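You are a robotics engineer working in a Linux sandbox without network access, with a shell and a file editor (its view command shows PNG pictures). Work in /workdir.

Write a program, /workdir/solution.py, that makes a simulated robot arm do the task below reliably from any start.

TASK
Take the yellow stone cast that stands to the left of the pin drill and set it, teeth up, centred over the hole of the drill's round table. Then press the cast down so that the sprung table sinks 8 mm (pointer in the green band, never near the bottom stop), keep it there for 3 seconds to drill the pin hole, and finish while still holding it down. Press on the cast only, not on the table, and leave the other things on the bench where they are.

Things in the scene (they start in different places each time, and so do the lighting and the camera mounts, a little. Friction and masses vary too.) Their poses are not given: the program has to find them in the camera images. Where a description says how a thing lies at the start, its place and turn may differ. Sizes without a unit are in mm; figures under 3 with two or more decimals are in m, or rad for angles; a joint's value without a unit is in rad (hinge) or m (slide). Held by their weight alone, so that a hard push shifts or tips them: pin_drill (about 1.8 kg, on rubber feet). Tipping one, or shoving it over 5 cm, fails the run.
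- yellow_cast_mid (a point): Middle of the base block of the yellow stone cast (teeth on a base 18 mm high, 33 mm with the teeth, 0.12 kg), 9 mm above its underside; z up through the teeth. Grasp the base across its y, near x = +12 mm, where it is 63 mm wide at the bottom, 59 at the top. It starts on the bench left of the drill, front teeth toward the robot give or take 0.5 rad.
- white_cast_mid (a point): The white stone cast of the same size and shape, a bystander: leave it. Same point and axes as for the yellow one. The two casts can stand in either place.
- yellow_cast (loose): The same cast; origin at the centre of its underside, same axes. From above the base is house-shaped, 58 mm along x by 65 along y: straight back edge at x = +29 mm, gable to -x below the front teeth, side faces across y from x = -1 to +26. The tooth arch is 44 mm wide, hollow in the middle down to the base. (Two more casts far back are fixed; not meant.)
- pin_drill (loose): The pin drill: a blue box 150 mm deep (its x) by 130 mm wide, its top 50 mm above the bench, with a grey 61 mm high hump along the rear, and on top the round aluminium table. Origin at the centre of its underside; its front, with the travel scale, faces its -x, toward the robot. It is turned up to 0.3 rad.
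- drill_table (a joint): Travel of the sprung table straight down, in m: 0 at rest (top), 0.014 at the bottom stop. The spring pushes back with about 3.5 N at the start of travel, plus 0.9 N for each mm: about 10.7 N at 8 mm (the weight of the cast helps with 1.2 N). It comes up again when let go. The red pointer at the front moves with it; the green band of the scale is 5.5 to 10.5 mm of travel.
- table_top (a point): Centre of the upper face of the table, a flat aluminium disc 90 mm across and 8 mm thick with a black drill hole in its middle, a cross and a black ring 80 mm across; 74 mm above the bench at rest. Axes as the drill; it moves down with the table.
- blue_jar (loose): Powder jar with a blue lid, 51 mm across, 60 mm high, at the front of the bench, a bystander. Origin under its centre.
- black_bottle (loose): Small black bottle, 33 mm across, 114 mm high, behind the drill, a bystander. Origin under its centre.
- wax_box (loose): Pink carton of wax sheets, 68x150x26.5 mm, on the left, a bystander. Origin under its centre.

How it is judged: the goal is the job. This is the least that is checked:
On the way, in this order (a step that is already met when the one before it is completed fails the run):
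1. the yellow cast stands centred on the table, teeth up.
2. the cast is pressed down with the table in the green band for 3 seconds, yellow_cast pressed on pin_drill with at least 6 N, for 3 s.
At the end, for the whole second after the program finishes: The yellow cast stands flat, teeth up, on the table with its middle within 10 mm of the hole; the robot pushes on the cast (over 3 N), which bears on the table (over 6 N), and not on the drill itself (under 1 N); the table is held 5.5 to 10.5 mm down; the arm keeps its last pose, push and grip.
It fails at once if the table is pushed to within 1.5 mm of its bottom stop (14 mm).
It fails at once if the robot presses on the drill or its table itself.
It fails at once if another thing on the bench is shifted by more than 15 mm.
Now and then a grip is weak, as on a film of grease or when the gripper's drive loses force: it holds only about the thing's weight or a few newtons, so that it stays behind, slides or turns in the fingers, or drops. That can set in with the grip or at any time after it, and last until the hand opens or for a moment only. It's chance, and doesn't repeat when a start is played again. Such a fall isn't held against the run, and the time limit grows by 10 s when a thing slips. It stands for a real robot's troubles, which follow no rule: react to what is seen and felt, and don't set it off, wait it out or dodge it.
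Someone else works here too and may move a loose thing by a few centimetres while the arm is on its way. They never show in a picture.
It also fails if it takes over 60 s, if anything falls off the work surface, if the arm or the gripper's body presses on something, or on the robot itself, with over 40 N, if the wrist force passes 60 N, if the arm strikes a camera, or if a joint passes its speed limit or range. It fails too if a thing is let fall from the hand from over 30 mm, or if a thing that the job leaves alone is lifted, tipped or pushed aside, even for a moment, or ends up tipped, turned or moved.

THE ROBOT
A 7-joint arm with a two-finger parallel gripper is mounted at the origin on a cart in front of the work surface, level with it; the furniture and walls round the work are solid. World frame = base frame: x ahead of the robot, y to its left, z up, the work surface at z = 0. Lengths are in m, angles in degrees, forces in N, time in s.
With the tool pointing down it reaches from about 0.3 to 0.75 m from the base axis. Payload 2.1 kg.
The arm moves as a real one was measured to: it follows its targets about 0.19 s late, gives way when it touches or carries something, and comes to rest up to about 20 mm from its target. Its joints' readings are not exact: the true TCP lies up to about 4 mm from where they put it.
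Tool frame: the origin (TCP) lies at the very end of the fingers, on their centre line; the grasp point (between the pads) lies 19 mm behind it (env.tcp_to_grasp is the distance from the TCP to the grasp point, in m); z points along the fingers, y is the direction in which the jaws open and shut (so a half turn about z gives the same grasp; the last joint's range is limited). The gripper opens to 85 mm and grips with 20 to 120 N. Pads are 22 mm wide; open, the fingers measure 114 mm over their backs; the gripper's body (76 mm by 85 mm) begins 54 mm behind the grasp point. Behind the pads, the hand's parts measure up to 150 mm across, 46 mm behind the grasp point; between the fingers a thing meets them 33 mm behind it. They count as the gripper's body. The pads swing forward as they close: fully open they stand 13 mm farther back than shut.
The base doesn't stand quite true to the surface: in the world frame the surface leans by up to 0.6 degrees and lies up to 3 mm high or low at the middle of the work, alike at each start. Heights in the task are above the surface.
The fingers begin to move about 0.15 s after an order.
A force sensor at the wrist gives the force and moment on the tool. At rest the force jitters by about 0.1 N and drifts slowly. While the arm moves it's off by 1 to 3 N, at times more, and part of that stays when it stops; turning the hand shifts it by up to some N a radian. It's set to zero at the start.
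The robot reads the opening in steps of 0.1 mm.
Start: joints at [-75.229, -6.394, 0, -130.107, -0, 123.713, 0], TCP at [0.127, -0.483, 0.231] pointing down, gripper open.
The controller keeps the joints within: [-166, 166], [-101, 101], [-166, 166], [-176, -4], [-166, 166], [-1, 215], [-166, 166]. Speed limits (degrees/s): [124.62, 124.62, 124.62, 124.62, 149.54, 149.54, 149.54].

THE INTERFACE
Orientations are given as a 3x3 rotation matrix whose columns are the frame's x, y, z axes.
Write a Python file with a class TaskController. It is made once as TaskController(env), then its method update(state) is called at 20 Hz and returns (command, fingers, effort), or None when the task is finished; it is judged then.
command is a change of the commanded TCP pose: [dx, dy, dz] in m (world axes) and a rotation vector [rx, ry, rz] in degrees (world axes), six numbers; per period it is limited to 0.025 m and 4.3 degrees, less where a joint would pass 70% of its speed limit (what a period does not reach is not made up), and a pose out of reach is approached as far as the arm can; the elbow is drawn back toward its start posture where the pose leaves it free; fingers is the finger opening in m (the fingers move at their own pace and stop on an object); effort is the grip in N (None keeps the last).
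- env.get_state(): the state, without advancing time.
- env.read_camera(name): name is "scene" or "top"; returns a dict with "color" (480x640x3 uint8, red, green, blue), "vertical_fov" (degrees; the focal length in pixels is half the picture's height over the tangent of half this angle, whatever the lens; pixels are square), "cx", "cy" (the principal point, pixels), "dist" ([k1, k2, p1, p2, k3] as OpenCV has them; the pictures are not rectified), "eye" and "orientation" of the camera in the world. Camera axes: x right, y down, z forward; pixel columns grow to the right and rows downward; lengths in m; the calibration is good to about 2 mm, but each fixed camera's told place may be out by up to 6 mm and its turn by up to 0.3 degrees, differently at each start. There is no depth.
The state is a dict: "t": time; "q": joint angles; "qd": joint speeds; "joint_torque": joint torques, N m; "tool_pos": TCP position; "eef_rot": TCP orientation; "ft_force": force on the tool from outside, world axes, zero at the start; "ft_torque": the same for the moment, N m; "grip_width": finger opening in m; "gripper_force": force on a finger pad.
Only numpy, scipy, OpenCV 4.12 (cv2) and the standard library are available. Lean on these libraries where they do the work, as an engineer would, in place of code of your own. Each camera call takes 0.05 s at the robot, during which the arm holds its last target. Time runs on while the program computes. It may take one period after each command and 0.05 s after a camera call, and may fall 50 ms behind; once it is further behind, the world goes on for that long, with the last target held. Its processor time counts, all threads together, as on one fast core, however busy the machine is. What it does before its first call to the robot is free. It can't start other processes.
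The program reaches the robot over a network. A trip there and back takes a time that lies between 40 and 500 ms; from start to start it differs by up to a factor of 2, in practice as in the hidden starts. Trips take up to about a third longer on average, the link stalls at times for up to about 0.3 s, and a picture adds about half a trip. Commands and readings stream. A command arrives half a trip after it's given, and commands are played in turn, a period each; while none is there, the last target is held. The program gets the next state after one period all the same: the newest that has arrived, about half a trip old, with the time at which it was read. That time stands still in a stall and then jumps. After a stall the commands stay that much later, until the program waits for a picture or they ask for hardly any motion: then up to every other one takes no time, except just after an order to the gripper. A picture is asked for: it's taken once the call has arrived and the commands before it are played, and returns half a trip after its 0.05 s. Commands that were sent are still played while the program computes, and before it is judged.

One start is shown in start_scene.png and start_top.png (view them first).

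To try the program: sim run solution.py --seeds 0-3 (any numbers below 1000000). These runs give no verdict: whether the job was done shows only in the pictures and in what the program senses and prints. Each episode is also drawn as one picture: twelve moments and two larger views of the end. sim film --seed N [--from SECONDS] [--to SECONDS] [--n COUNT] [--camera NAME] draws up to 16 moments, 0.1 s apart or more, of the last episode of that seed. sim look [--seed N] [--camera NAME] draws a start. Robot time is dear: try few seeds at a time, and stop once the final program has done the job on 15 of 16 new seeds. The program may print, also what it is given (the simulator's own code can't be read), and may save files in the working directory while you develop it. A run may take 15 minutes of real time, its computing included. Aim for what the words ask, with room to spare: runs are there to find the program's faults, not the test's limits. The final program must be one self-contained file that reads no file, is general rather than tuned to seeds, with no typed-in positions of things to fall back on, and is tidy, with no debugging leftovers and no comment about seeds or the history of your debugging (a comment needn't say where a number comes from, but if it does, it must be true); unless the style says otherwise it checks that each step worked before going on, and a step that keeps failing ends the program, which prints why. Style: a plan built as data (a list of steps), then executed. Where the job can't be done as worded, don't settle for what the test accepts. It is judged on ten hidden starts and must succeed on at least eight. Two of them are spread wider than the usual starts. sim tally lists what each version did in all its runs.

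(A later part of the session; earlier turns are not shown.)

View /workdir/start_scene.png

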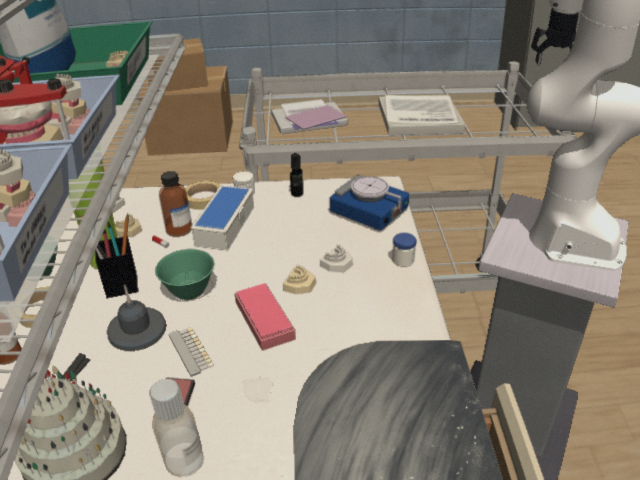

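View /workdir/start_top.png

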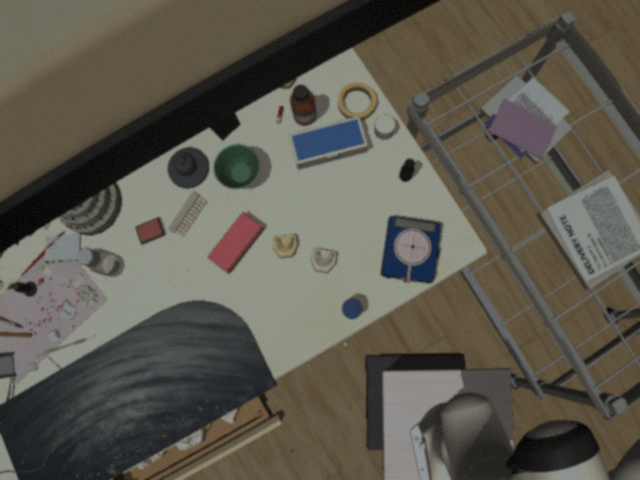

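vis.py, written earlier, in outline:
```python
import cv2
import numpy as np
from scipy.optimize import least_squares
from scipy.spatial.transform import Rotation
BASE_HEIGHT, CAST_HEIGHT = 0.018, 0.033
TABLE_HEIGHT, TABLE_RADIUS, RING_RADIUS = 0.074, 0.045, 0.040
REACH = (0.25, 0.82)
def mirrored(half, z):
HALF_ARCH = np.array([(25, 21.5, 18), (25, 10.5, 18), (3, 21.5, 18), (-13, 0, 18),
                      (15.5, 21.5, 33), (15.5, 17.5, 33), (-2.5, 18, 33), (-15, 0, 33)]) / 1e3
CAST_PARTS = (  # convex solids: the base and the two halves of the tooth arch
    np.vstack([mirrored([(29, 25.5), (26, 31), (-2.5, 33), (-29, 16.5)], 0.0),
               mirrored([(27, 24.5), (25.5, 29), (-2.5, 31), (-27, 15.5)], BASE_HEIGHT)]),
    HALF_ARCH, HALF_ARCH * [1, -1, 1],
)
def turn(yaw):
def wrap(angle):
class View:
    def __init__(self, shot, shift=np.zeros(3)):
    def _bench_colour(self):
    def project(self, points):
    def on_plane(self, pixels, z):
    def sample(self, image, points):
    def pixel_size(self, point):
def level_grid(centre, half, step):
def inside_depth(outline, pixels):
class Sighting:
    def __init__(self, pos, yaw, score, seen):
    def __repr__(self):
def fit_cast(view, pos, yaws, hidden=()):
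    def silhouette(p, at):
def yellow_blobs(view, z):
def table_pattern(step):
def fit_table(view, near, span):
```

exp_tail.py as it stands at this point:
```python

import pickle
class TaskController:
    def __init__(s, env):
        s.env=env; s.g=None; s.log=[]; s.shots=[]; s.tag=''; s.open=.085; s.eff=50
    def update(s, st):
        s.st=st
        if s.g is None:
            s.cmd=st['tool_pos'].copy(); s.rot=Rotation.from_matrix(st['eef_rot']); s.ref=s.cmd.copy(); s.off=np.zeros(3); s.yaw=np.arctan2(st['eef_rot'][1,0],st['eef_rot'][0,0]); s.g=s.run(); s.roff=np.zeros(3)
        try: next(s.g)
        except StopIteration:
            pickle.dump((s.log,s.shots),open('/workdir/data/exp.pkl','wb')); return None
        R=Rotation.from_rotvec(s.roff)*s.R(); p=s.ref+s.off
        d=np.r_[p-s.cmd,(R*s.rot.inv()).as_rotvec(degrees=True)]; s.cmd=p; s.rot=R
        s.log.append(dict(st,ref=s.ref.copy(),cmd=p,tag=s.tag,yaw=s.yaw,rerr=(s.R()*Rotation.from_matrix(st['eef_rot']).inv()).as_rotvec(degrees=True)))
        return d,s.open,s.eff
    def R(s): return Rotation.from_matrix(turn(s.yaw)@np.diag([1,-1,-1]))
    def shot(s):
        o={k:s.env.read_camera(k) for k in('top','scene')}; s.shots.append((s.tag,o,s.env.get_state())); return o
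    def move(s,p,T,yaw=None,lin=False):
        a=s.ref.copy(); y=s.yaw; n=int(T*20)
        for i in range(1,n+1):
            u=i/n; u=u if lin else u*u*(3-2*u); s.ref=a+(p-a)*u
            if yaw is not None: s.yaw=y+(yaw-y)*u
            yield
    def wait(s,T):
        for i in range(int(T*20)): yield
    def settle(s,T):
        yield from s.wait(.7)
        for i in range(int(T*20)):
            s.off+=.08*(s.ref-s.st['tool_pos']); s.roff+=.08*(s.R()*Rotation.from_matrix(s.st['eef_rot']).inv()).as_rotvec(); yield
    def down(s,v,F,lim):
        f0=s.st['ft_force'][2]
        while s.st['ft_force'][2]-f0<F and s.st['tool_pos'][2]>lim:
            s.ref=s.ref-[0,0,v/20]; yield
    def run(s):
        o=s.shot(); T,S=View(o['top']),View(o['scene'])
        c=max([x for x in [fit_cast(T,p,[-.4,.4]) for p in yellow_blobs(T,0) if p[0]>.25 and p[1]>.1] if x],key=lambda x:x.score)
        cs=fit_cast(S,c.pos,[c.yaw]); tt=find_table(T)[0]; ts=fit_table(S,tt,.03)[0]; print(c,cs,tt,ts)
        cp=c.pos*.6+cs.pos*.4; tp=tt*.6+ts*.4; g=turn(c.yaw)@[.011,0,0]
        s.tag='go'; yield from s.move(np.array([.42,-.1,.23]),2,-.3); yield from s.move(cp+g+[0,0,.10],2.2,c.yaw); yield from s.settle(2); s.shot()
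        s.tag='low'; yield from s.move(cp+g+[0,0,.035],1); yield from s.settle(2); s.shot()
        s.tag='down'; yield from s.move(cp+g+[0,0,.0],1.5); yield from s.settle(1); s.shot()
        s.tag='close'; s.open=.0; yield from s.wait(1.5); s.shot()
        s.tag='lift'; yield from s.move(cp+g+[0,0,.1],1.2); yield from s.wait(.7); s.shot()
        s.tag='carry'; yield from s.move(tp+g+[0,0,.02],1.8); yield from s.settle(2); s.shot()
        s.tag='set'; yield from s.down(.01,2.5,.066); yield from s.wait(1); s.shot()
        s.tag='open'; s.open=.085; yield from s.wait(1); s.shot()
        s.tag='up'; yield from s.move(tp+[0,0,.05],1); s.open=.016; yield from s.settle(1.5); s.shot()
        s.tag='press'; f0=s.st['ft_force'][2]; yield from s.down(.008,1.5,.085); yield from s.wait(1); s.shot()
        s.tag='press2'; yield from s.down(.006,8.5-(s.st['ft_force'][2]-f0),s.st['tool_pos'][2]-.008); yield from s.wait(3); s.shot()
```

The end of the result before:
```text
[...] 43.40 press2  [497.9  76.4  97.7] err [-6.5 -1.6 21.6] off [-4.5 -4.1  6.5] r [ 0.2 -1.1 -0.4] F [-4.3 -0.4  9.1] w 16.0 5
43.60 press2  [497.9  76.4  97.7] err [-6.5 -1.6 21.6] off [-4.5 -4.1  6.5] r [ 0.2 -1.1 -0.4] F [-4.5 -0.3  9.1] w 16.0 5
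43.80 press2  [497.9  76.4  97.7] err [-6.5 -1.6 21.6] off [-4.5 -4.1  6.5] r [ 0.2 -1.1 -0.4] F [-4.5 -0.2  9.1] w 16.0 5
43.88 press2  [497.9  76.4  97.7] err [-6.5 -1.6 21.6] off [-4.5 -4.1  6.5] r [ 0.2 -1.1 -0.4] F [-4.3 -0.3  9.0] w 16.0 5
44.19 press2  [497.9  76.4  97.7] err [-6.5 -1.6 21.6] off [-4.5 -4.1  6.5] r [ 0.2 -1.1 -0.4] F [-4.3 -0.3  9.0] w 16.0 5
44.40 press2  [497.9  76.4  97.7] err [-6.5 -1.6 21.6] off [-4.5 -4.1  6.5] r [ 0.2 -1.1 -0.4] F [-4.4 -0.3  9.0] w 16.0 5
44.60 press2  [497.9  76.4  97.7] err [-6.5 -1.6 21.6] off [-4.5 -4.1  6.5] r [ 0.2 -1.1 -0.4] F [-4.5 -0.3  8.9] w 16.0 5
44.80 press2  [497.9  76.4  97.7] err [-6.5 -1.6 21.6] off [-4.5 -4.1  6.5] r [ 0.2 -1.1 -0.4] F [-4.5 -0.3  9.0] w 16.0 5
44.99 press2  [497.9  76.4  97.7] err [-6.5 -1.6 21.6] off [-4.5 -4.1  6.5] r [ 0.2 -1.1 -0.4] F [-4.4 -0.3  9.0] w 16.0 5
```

```bash
cd /workdir; cat > sh.py <<'E'
import pickle,sys,numpy as np,cv2
from vis import *
log,shots=pickle.load(open('data/exp.pkl','rb')); t=[];tt=[]
for tag,o,st in shots[1:]:
    for k,l in(('scene',t),('top',tt)):
        S=View(o[k]); u,v=np.round(S.project(st['tool_pos']+[0,0,.03])).astype(int)
        z=cv2.resize(o[k]['color'][v-45:v+45,u-45:u+45],None,fx=5,fy=5,interpolation=cv2.INTER_CUBIC)
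        p=(S.project(st['tool_pos'])-[u-45,v-45]+.5)*5; cv2.circle(z,tuple(p.astype(int)),3,(255,0,0),-1); cv2.putText(z,tag,(5,20),0,.8,(255,0,0),2); l.append(z)
    S=View(o['scene']); 
    z0={'lift':st['tool_pos'][2]-.0013,'carry':st['tool_pos'][2]-.0013,'set':.074,'open':.074,'up':.074,'press':.074,'press2':.066}.get(tag,0)
    p=st['tool_pos']-turn(.3)@[.011,0,0]; p[2]=z0; c=fit_cast(S,p,[.3]); print(tag,c, np.round(st['tool_pos']*1e3,1),fit_table(S,np.array([.5,.08,.074]),.03))
for l,n in((t,'z.png'),(tt,'z2.png')):
    l+=[l[0]*0]*(12-len(l)); cv2.imwrite(n,np.vstack([np.hstack(l[i:i+4]) for i in range(0,12,4)])[...,::-1])
E
python3 sh.py
```

View /workdir/z.png

View /workdir/z2.png

View /workdir/pics/film_3_0.png

```text
go [515.8 281.6   0. ] mm, 17 deg, fit 0.99, 100% seen [535.9 283.6  98.2] (array([0.496, 0.081, 0.074]), np.float32(0.84391564))
low [513.8 282.2   0. ] mm, 11 deg, fit 0.89, 100% seen [535.1 283.1  34. ] (array([0.496, 0.081, 0.074]), np.float32(0.8454325))
down [513.1 281.    0. ] mm, 11 deg, fit 0.36, 100% seen [5.329e+02 2.819e+02 3.000e-01] (array([0.488, 0.083, 0.074]), np.float32(0.50373876))
close [514.2 283.8   0. ] mm, 9 deg, fit 0.33, 100% seen [534.2 283.    1.3] (array([0.493, 0.084, 0.074]), np.float32(0.5347325))
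lift [523.  289.5  89.7] mm, 14 deg, fit 0.48, 89% seen [542.7 286.5  91. ] (array([0.496, 0.081, 0.074]), np.float32(0.8458562))
carry [494.7  85.4  94.2] mm, -19 deg, fit 0.44, 70% seen [513.1  81.7  95.5] (array([0.489, 0.102, 0.074]), np.float32(0.20776214))
set [482.1  49.3  74. ] mm, -52 deg, fit 0.52, 83% seen [510.4  81.6  74.9] (array([0.53 , 0.109, 0.074]), np.float32(0.18129604))
open [482.6  52.   74. ] mm, -47 deg, fit 0.55, 83% seen [510.5  81.7  70. ] (array([0.53 , 0.11 , 0.074]), np.float32(0.1630621))
up [492.6  82.1  74. ] mm, 20 deg, fit 0.55, 100% seen [501.3  77.7 123.2] (array([0.516, 0.095, 0.074]), np.float32(0.23977688))
press [492.5  83.7  74. ] mm, 20 deg, fit 0.51, 93% seen [496.9  76.4 105.4] (array([0.514, 0.096, 0.074]), np.float32(0.2597695))
press2 [493.9  81.4  66. ] mm, 19 deg, fit 0.47, 92% seen [497.9  76.4  97.7] (array([0.47 , 0.108, 0.074]), np.float32(0.26765597))
```

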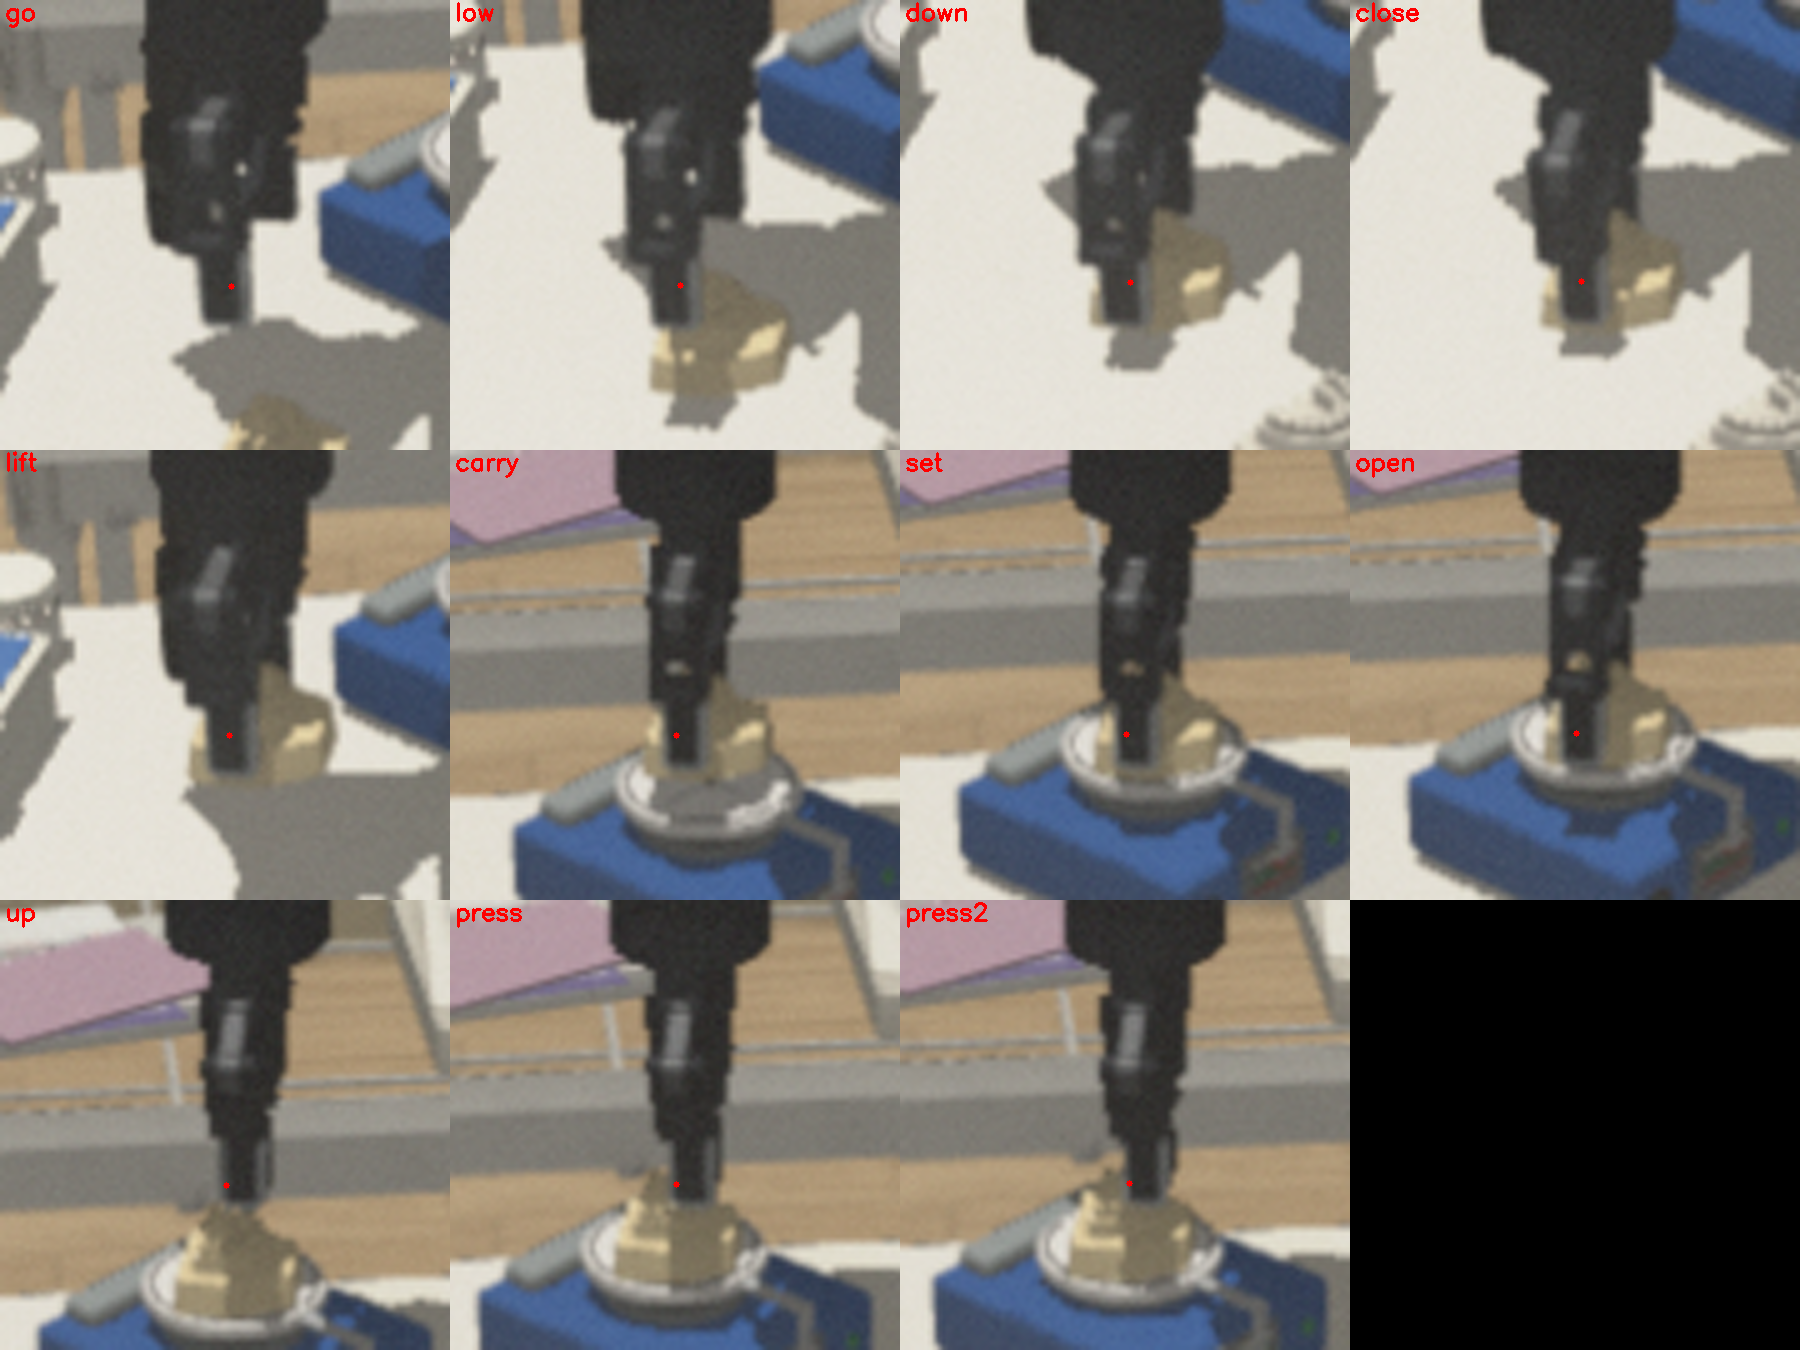

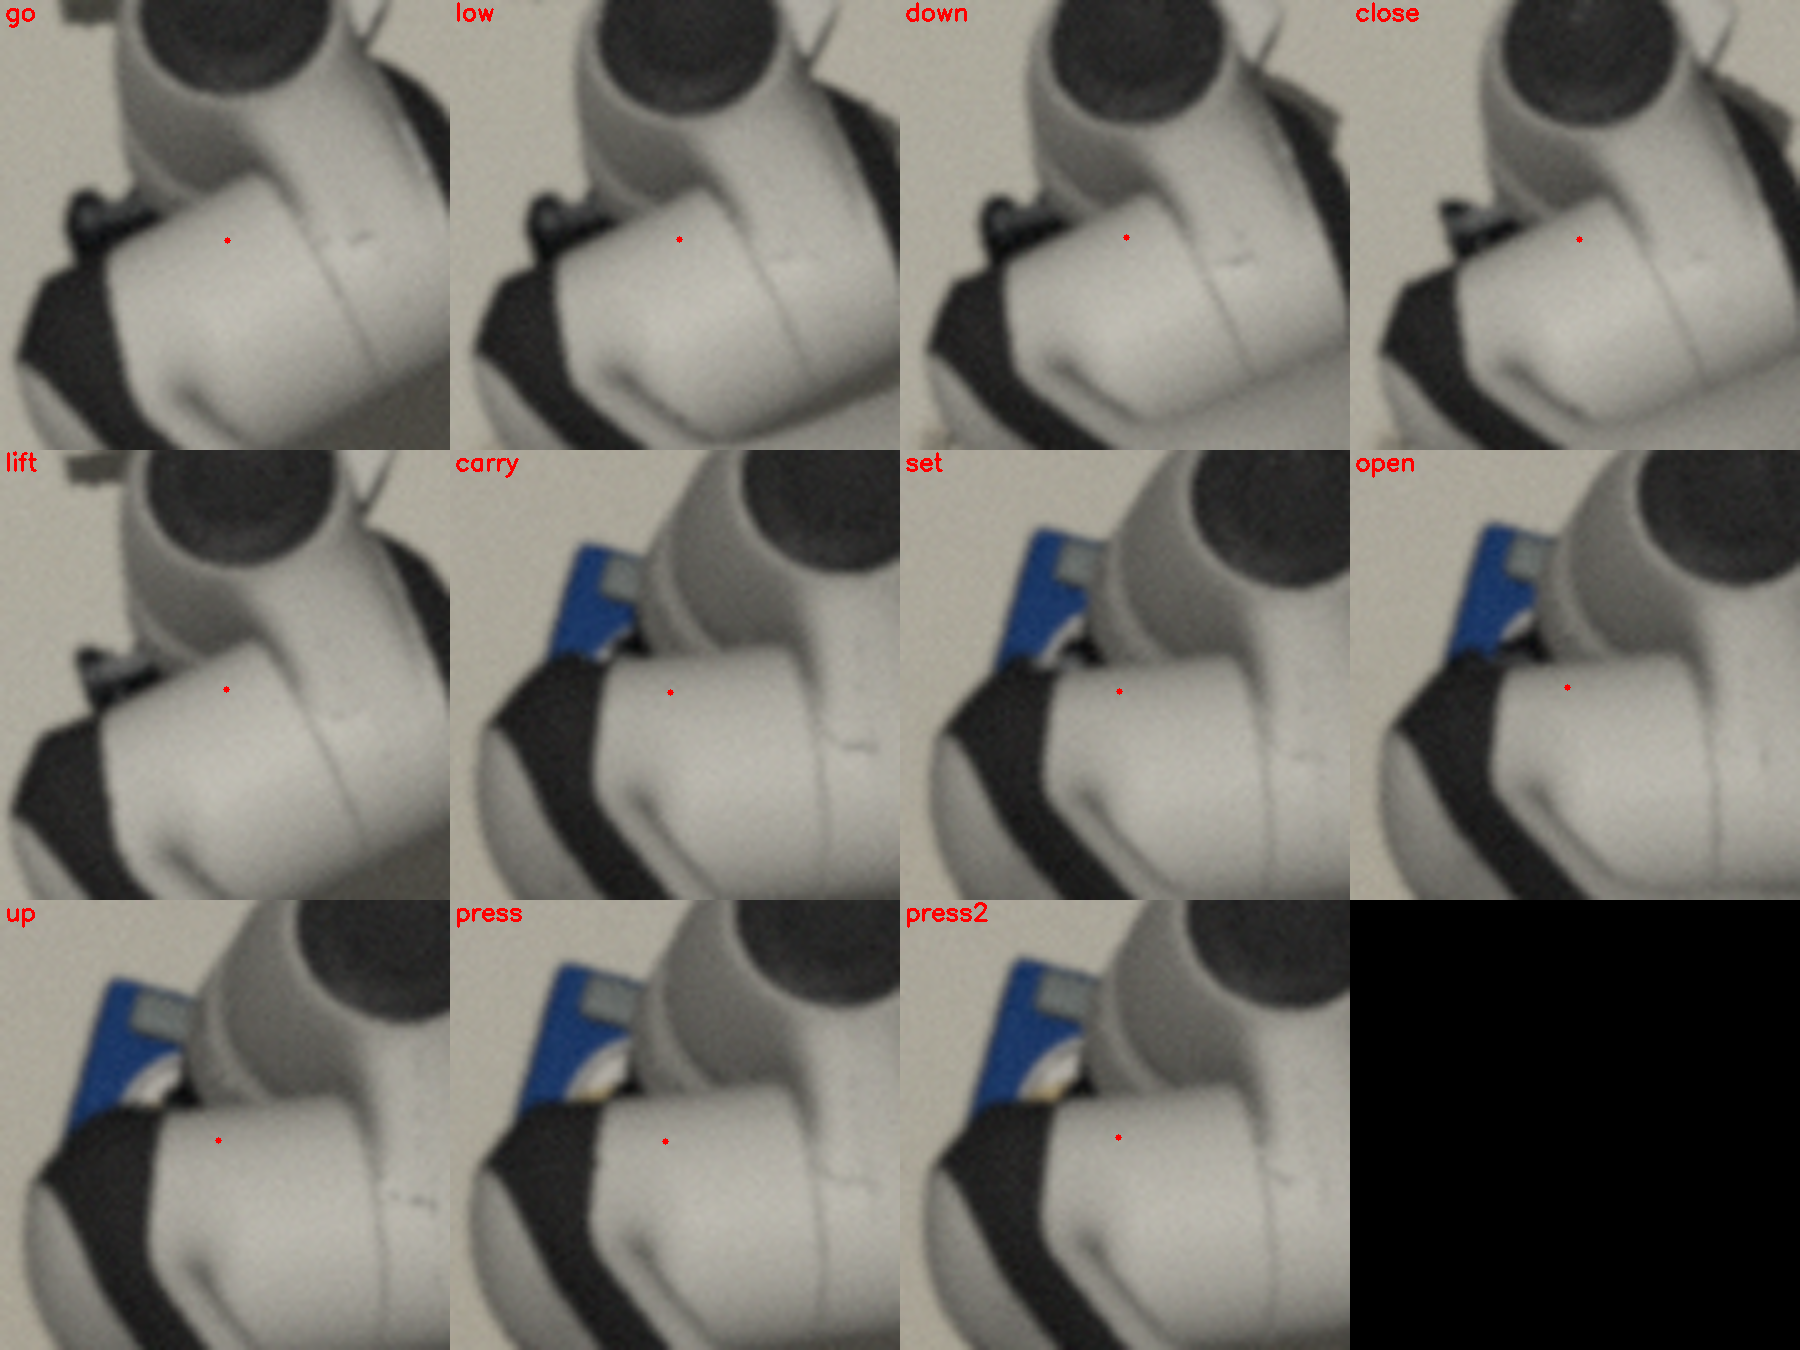

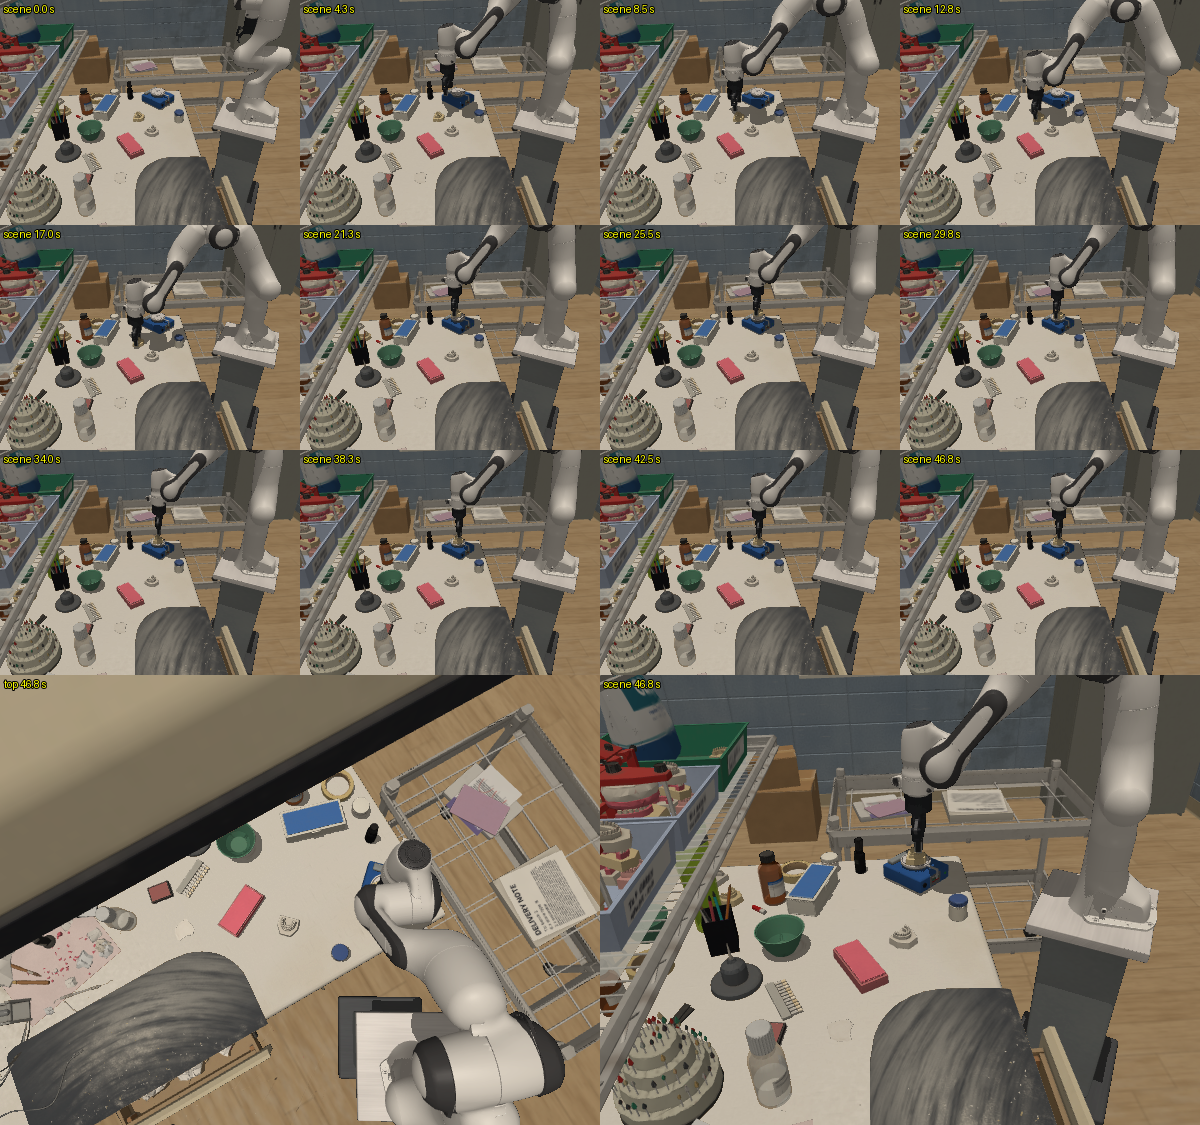

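```bash
cd /workdir; cat > idn.py <<'E'
import pickle,numpy as np,cv2,sys
from scipy.spatial.transform import Rotation as Ro
log,_=pickle.load(open('data/exp.pkl','rb'))
DH=[(0,.333,0),(0,0,-90),(0,.316,90),(.0825,0,90),(-.0825,.384,-90),(0,0,90),(.088,0,90)]
def fk(q):
    T=np.eye(4);Z=[];O=[]
    for (a,d,al),t in zip(DH,np.radians(q)):
        A=np.eye(4);A[:3,:3]=Ro.from_euler('XZ',[np.radians(al),t]).as_matrix();A[:3,3]=[a,-d*np.sin(np.radians(al)),d*np.cos(np.radians(al))];T=T@A;Z.append(T[:3,2]);O.append(T[:3,3])
    return T,np.array(Z),np.array(O)
for l in log[::150]:
    T,_,_=fk(l['q']);print(np.round(T[:3,:3].T@(l['tool_pos']-T[:3,3]),4),np.round(Ro.from_matrix(T[:3,:3].T@l['eef_rot']).as_rotvec(degrees=True),2),np.round(l['q']))
# rebuild the commanded rotation
ro=np.zeros(3);out=[]
from vis import turn
prev=None
for i,l in enumerate(log):
    if prev is not None and np.any(np.abs((l['cmd']-l['ref'])-prev)>1e-9): ro=ro+.08*np.radians(l['rerr'])
    prev=l['cmd']-l['ref']; l['R']=Ro.from_rotvec(ro)*Ro.from_matrix(turn(l['yaw'])@np.diag([1,-1,-1]))
for i,l in enumerate(log):
    c=log[max(i-6,0)];T,Z,O=fk(l['q']);J=np.vstack([np.cross(Z,l['tool_pos']-O).T,Z.T]);J=np.delete(J,2,1)
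    e=np.r_[c['cmd']-l['tool_pos'],(c['R']*Ro.from_matrix(l['eef_rot']).inv()).as_rotvec()]
    out.append(np.r_[l['t'],np.insert(np.degrees(np.linalg.solve(J,e)),2,0),l['qd'],l['q']])
out=np.array(out);im=np.full((7*200,1800,3),255,np.uint8)
for j in range(7):
    y0=j*200+100;cv2.line(im,(0,y0),(1800,y0),(0,0,0))
    for d in(-1,-.5,.5,1):cv2.line(im,(0,int(y0-d*70)),(1800,int(y0-d*70)),(220,220,220))
    for v,c in((np.clip(out[:,1+j],-1.4,1.4)*70,(0,0,255)),(np.tanh(out[:,8+j]/2)*70,(255,0,0)),((out[:,15+j]-np.median(out[:,15+j]))*3,(0,160,0))):
        cv2.polylines(im,[np.c_[out[:,0]*40,y0-np.clip(v,-99,99)].astype(np.int32)],0,c,1)
cv2.imwrite('z.png',im)
E
python3 idn.py
```

View /workdir/z.png

```text
[ 0.     -0.      0.2804] [ 0.  0. -0.] [ -75.   -6.    0. -130.   -0.  124.    0.]
[ 0.     -0.      0.2804] [ 0. -0.  0.] [  21.   22.    7. -114.   -4.  136.   13.]
[-0.     -0.      0.2804] [ 0. -0.  0.] [  27.   32.    1. -115.   -1.  147.   11.]
[ 0.     -0.      0.2804] [0. 0. 0.] [  12.    9.   -3. -134.    1.  143.   -9.]
[ 0.     -0.      0.2804] [0. 0. 0.] [  10.    4.   -1. -135.    1.  139.   -9.]
[ 0.     -0.      0.2804] [0. 0. 0.] [  10.    7.   -1. -135.    0.  141.   -9.]
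```

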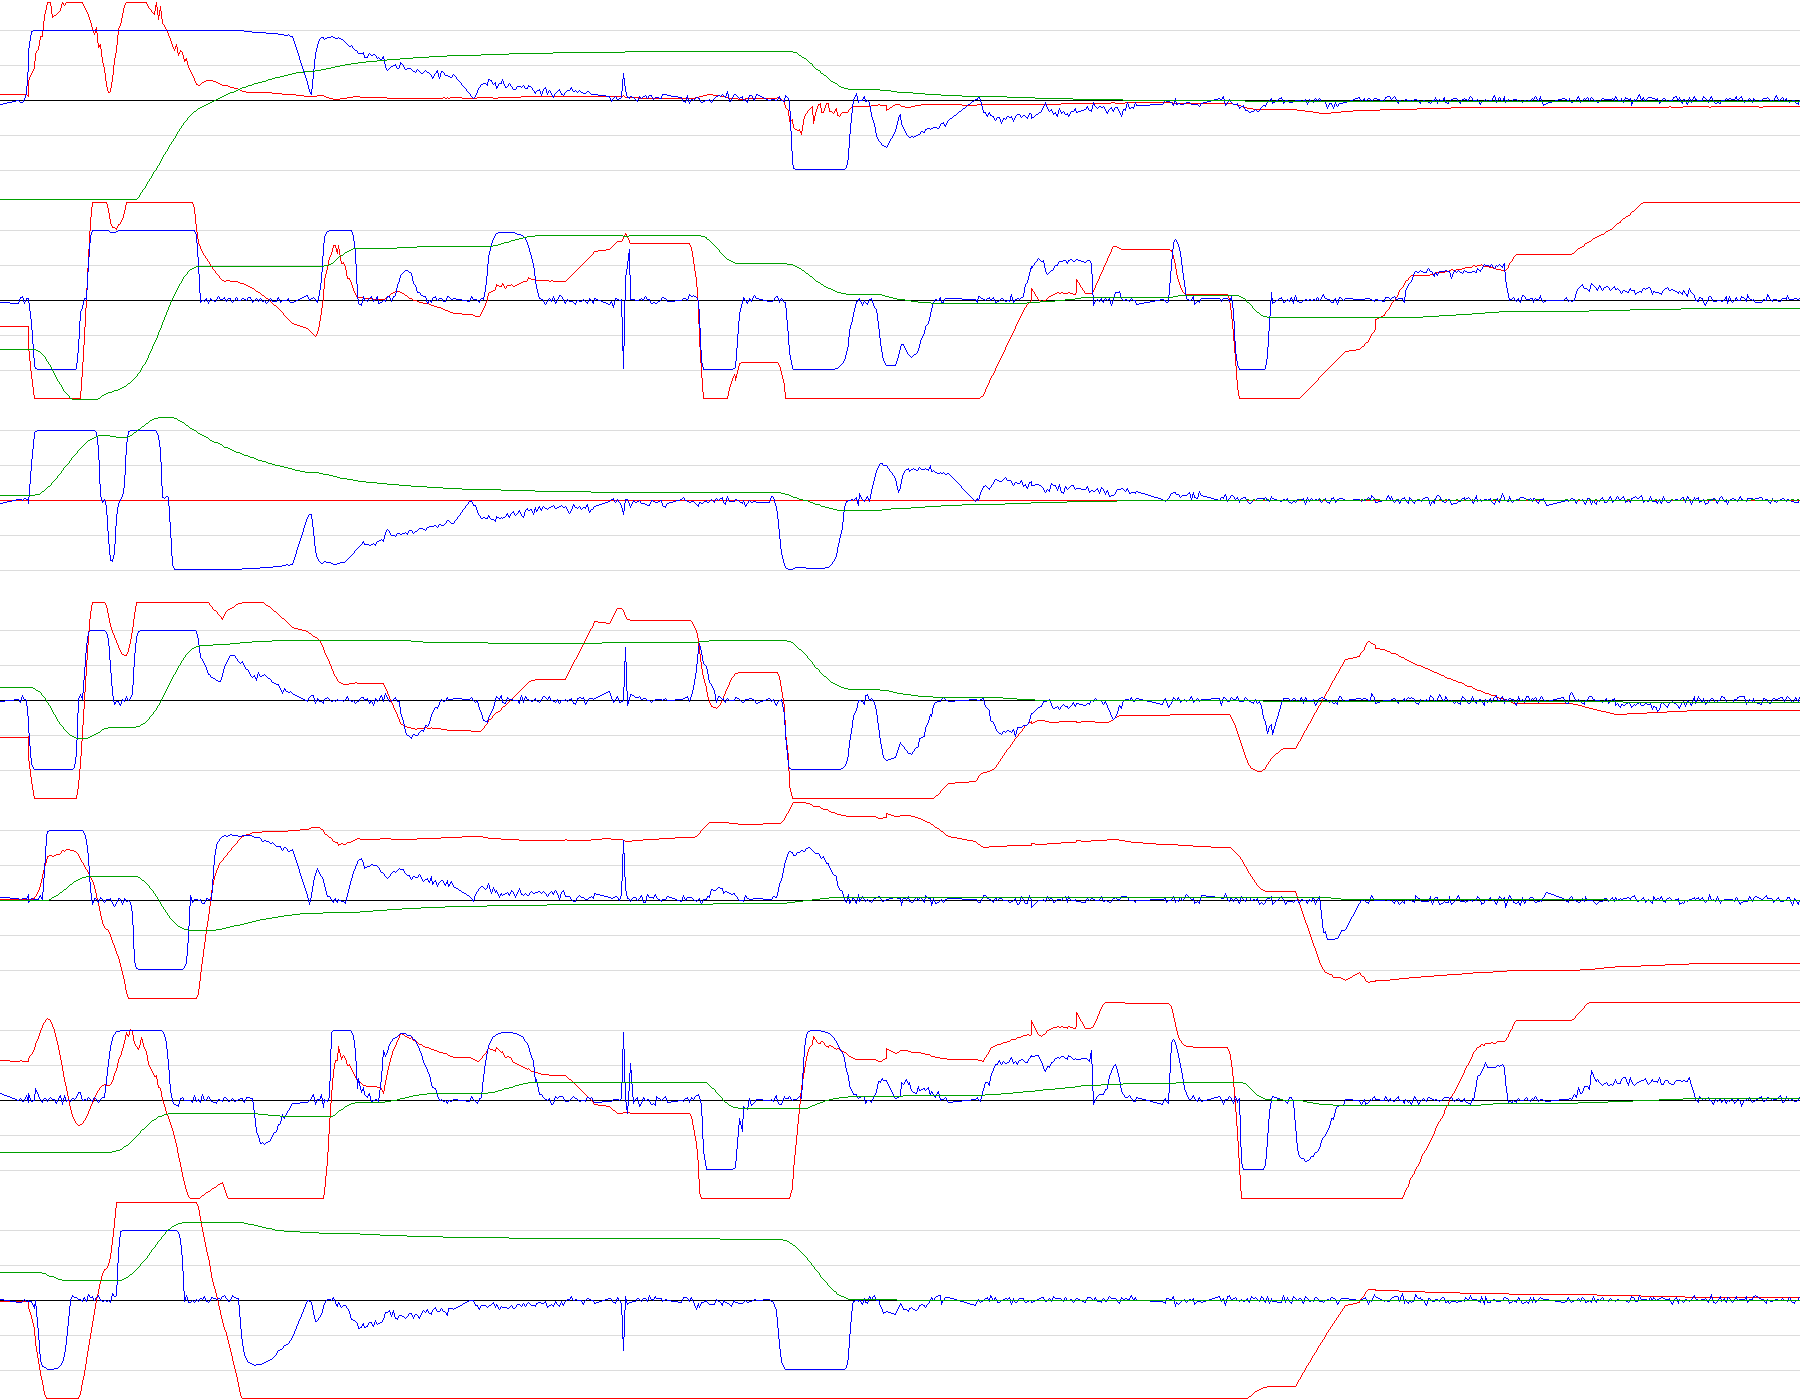

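```bash
cd /workdir; cat > dr.py <<'E'
import pickle,numpy as np,cv2
from vis import *
L=pickle.load(open('looks.pkl','rb')); acc=[];tiles=[]
for s,o in sorted(L.items()):
    T=View(o['top']); t=find_table(T)[0]
    g=level_grid(np.r_[t[:2],.05],.11,.001); m=(T.sample(T.yellow,g)<-.45).astype(np.uint8)
    c=max(cv2.findContours(m,cv2.RETR_EXTERNAL,cv2.CHAIN_APPROX_NONE)[0],key=cv2.contourArea)
    a=cv2.minAreaRect(c)[2]; yaw=-np.radians((a+45)%90-45)
    G=level_grid(np.zeros(3),.1,.001)@turn(yaw).T+np.r_[t[:2],.05]; acc.append(T.sample(T.image,G))
    c=max([x for x in [fit_cast(T,p,[-.4,.4]) for p in yellow_blobs(T,0) if p[0]>.25 and p[1]>.1] if x],key=lambda x:x.score)
    G=level_grid(np.zeros(3),.12,.001)@turn(c.yaw).T+c.pos+[0,0,.04]; im=(T.sample(T.image,G)*190).clip(0,255).astype(np.uint8)
    cv2.rectangle(im,(120-57,120+11-14),(120+57,120+11+14),(255,0,0));cv2.rectangle(im,(120-75,120+11-19),(120+75,120+11+19),(0,255,0)); im=im[::-1,::-1].copy()
    cv2.putText(im,str(s),(3,15),0,.6,(255,0,0),2); tiles.append(im)
tiles+=[tiles[0]*0]*(48-len(tiles))
cv2.imwrite('z.png',np.vstack([np.hstack(tiles[i:i+8]) for i in range(0,48,8)])[...,::-1])
a=cv2.resize((np.median(acc,0)*200).clip(0,255).astype(np.uint8),None,fx=4,fy=4)
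for k in range(2,804,40): cv2.line(a,(k,0),(k,804),(255,0,0)); cv2.line(a,(0,k),(804,k),(255,0,0))
cv2.imwrite('z2.png',a[...,::-1])
E
OMP_NUM_THREADS=1 python3 dr.py
```

View /workdir/z.png

View /workdir/z2.png

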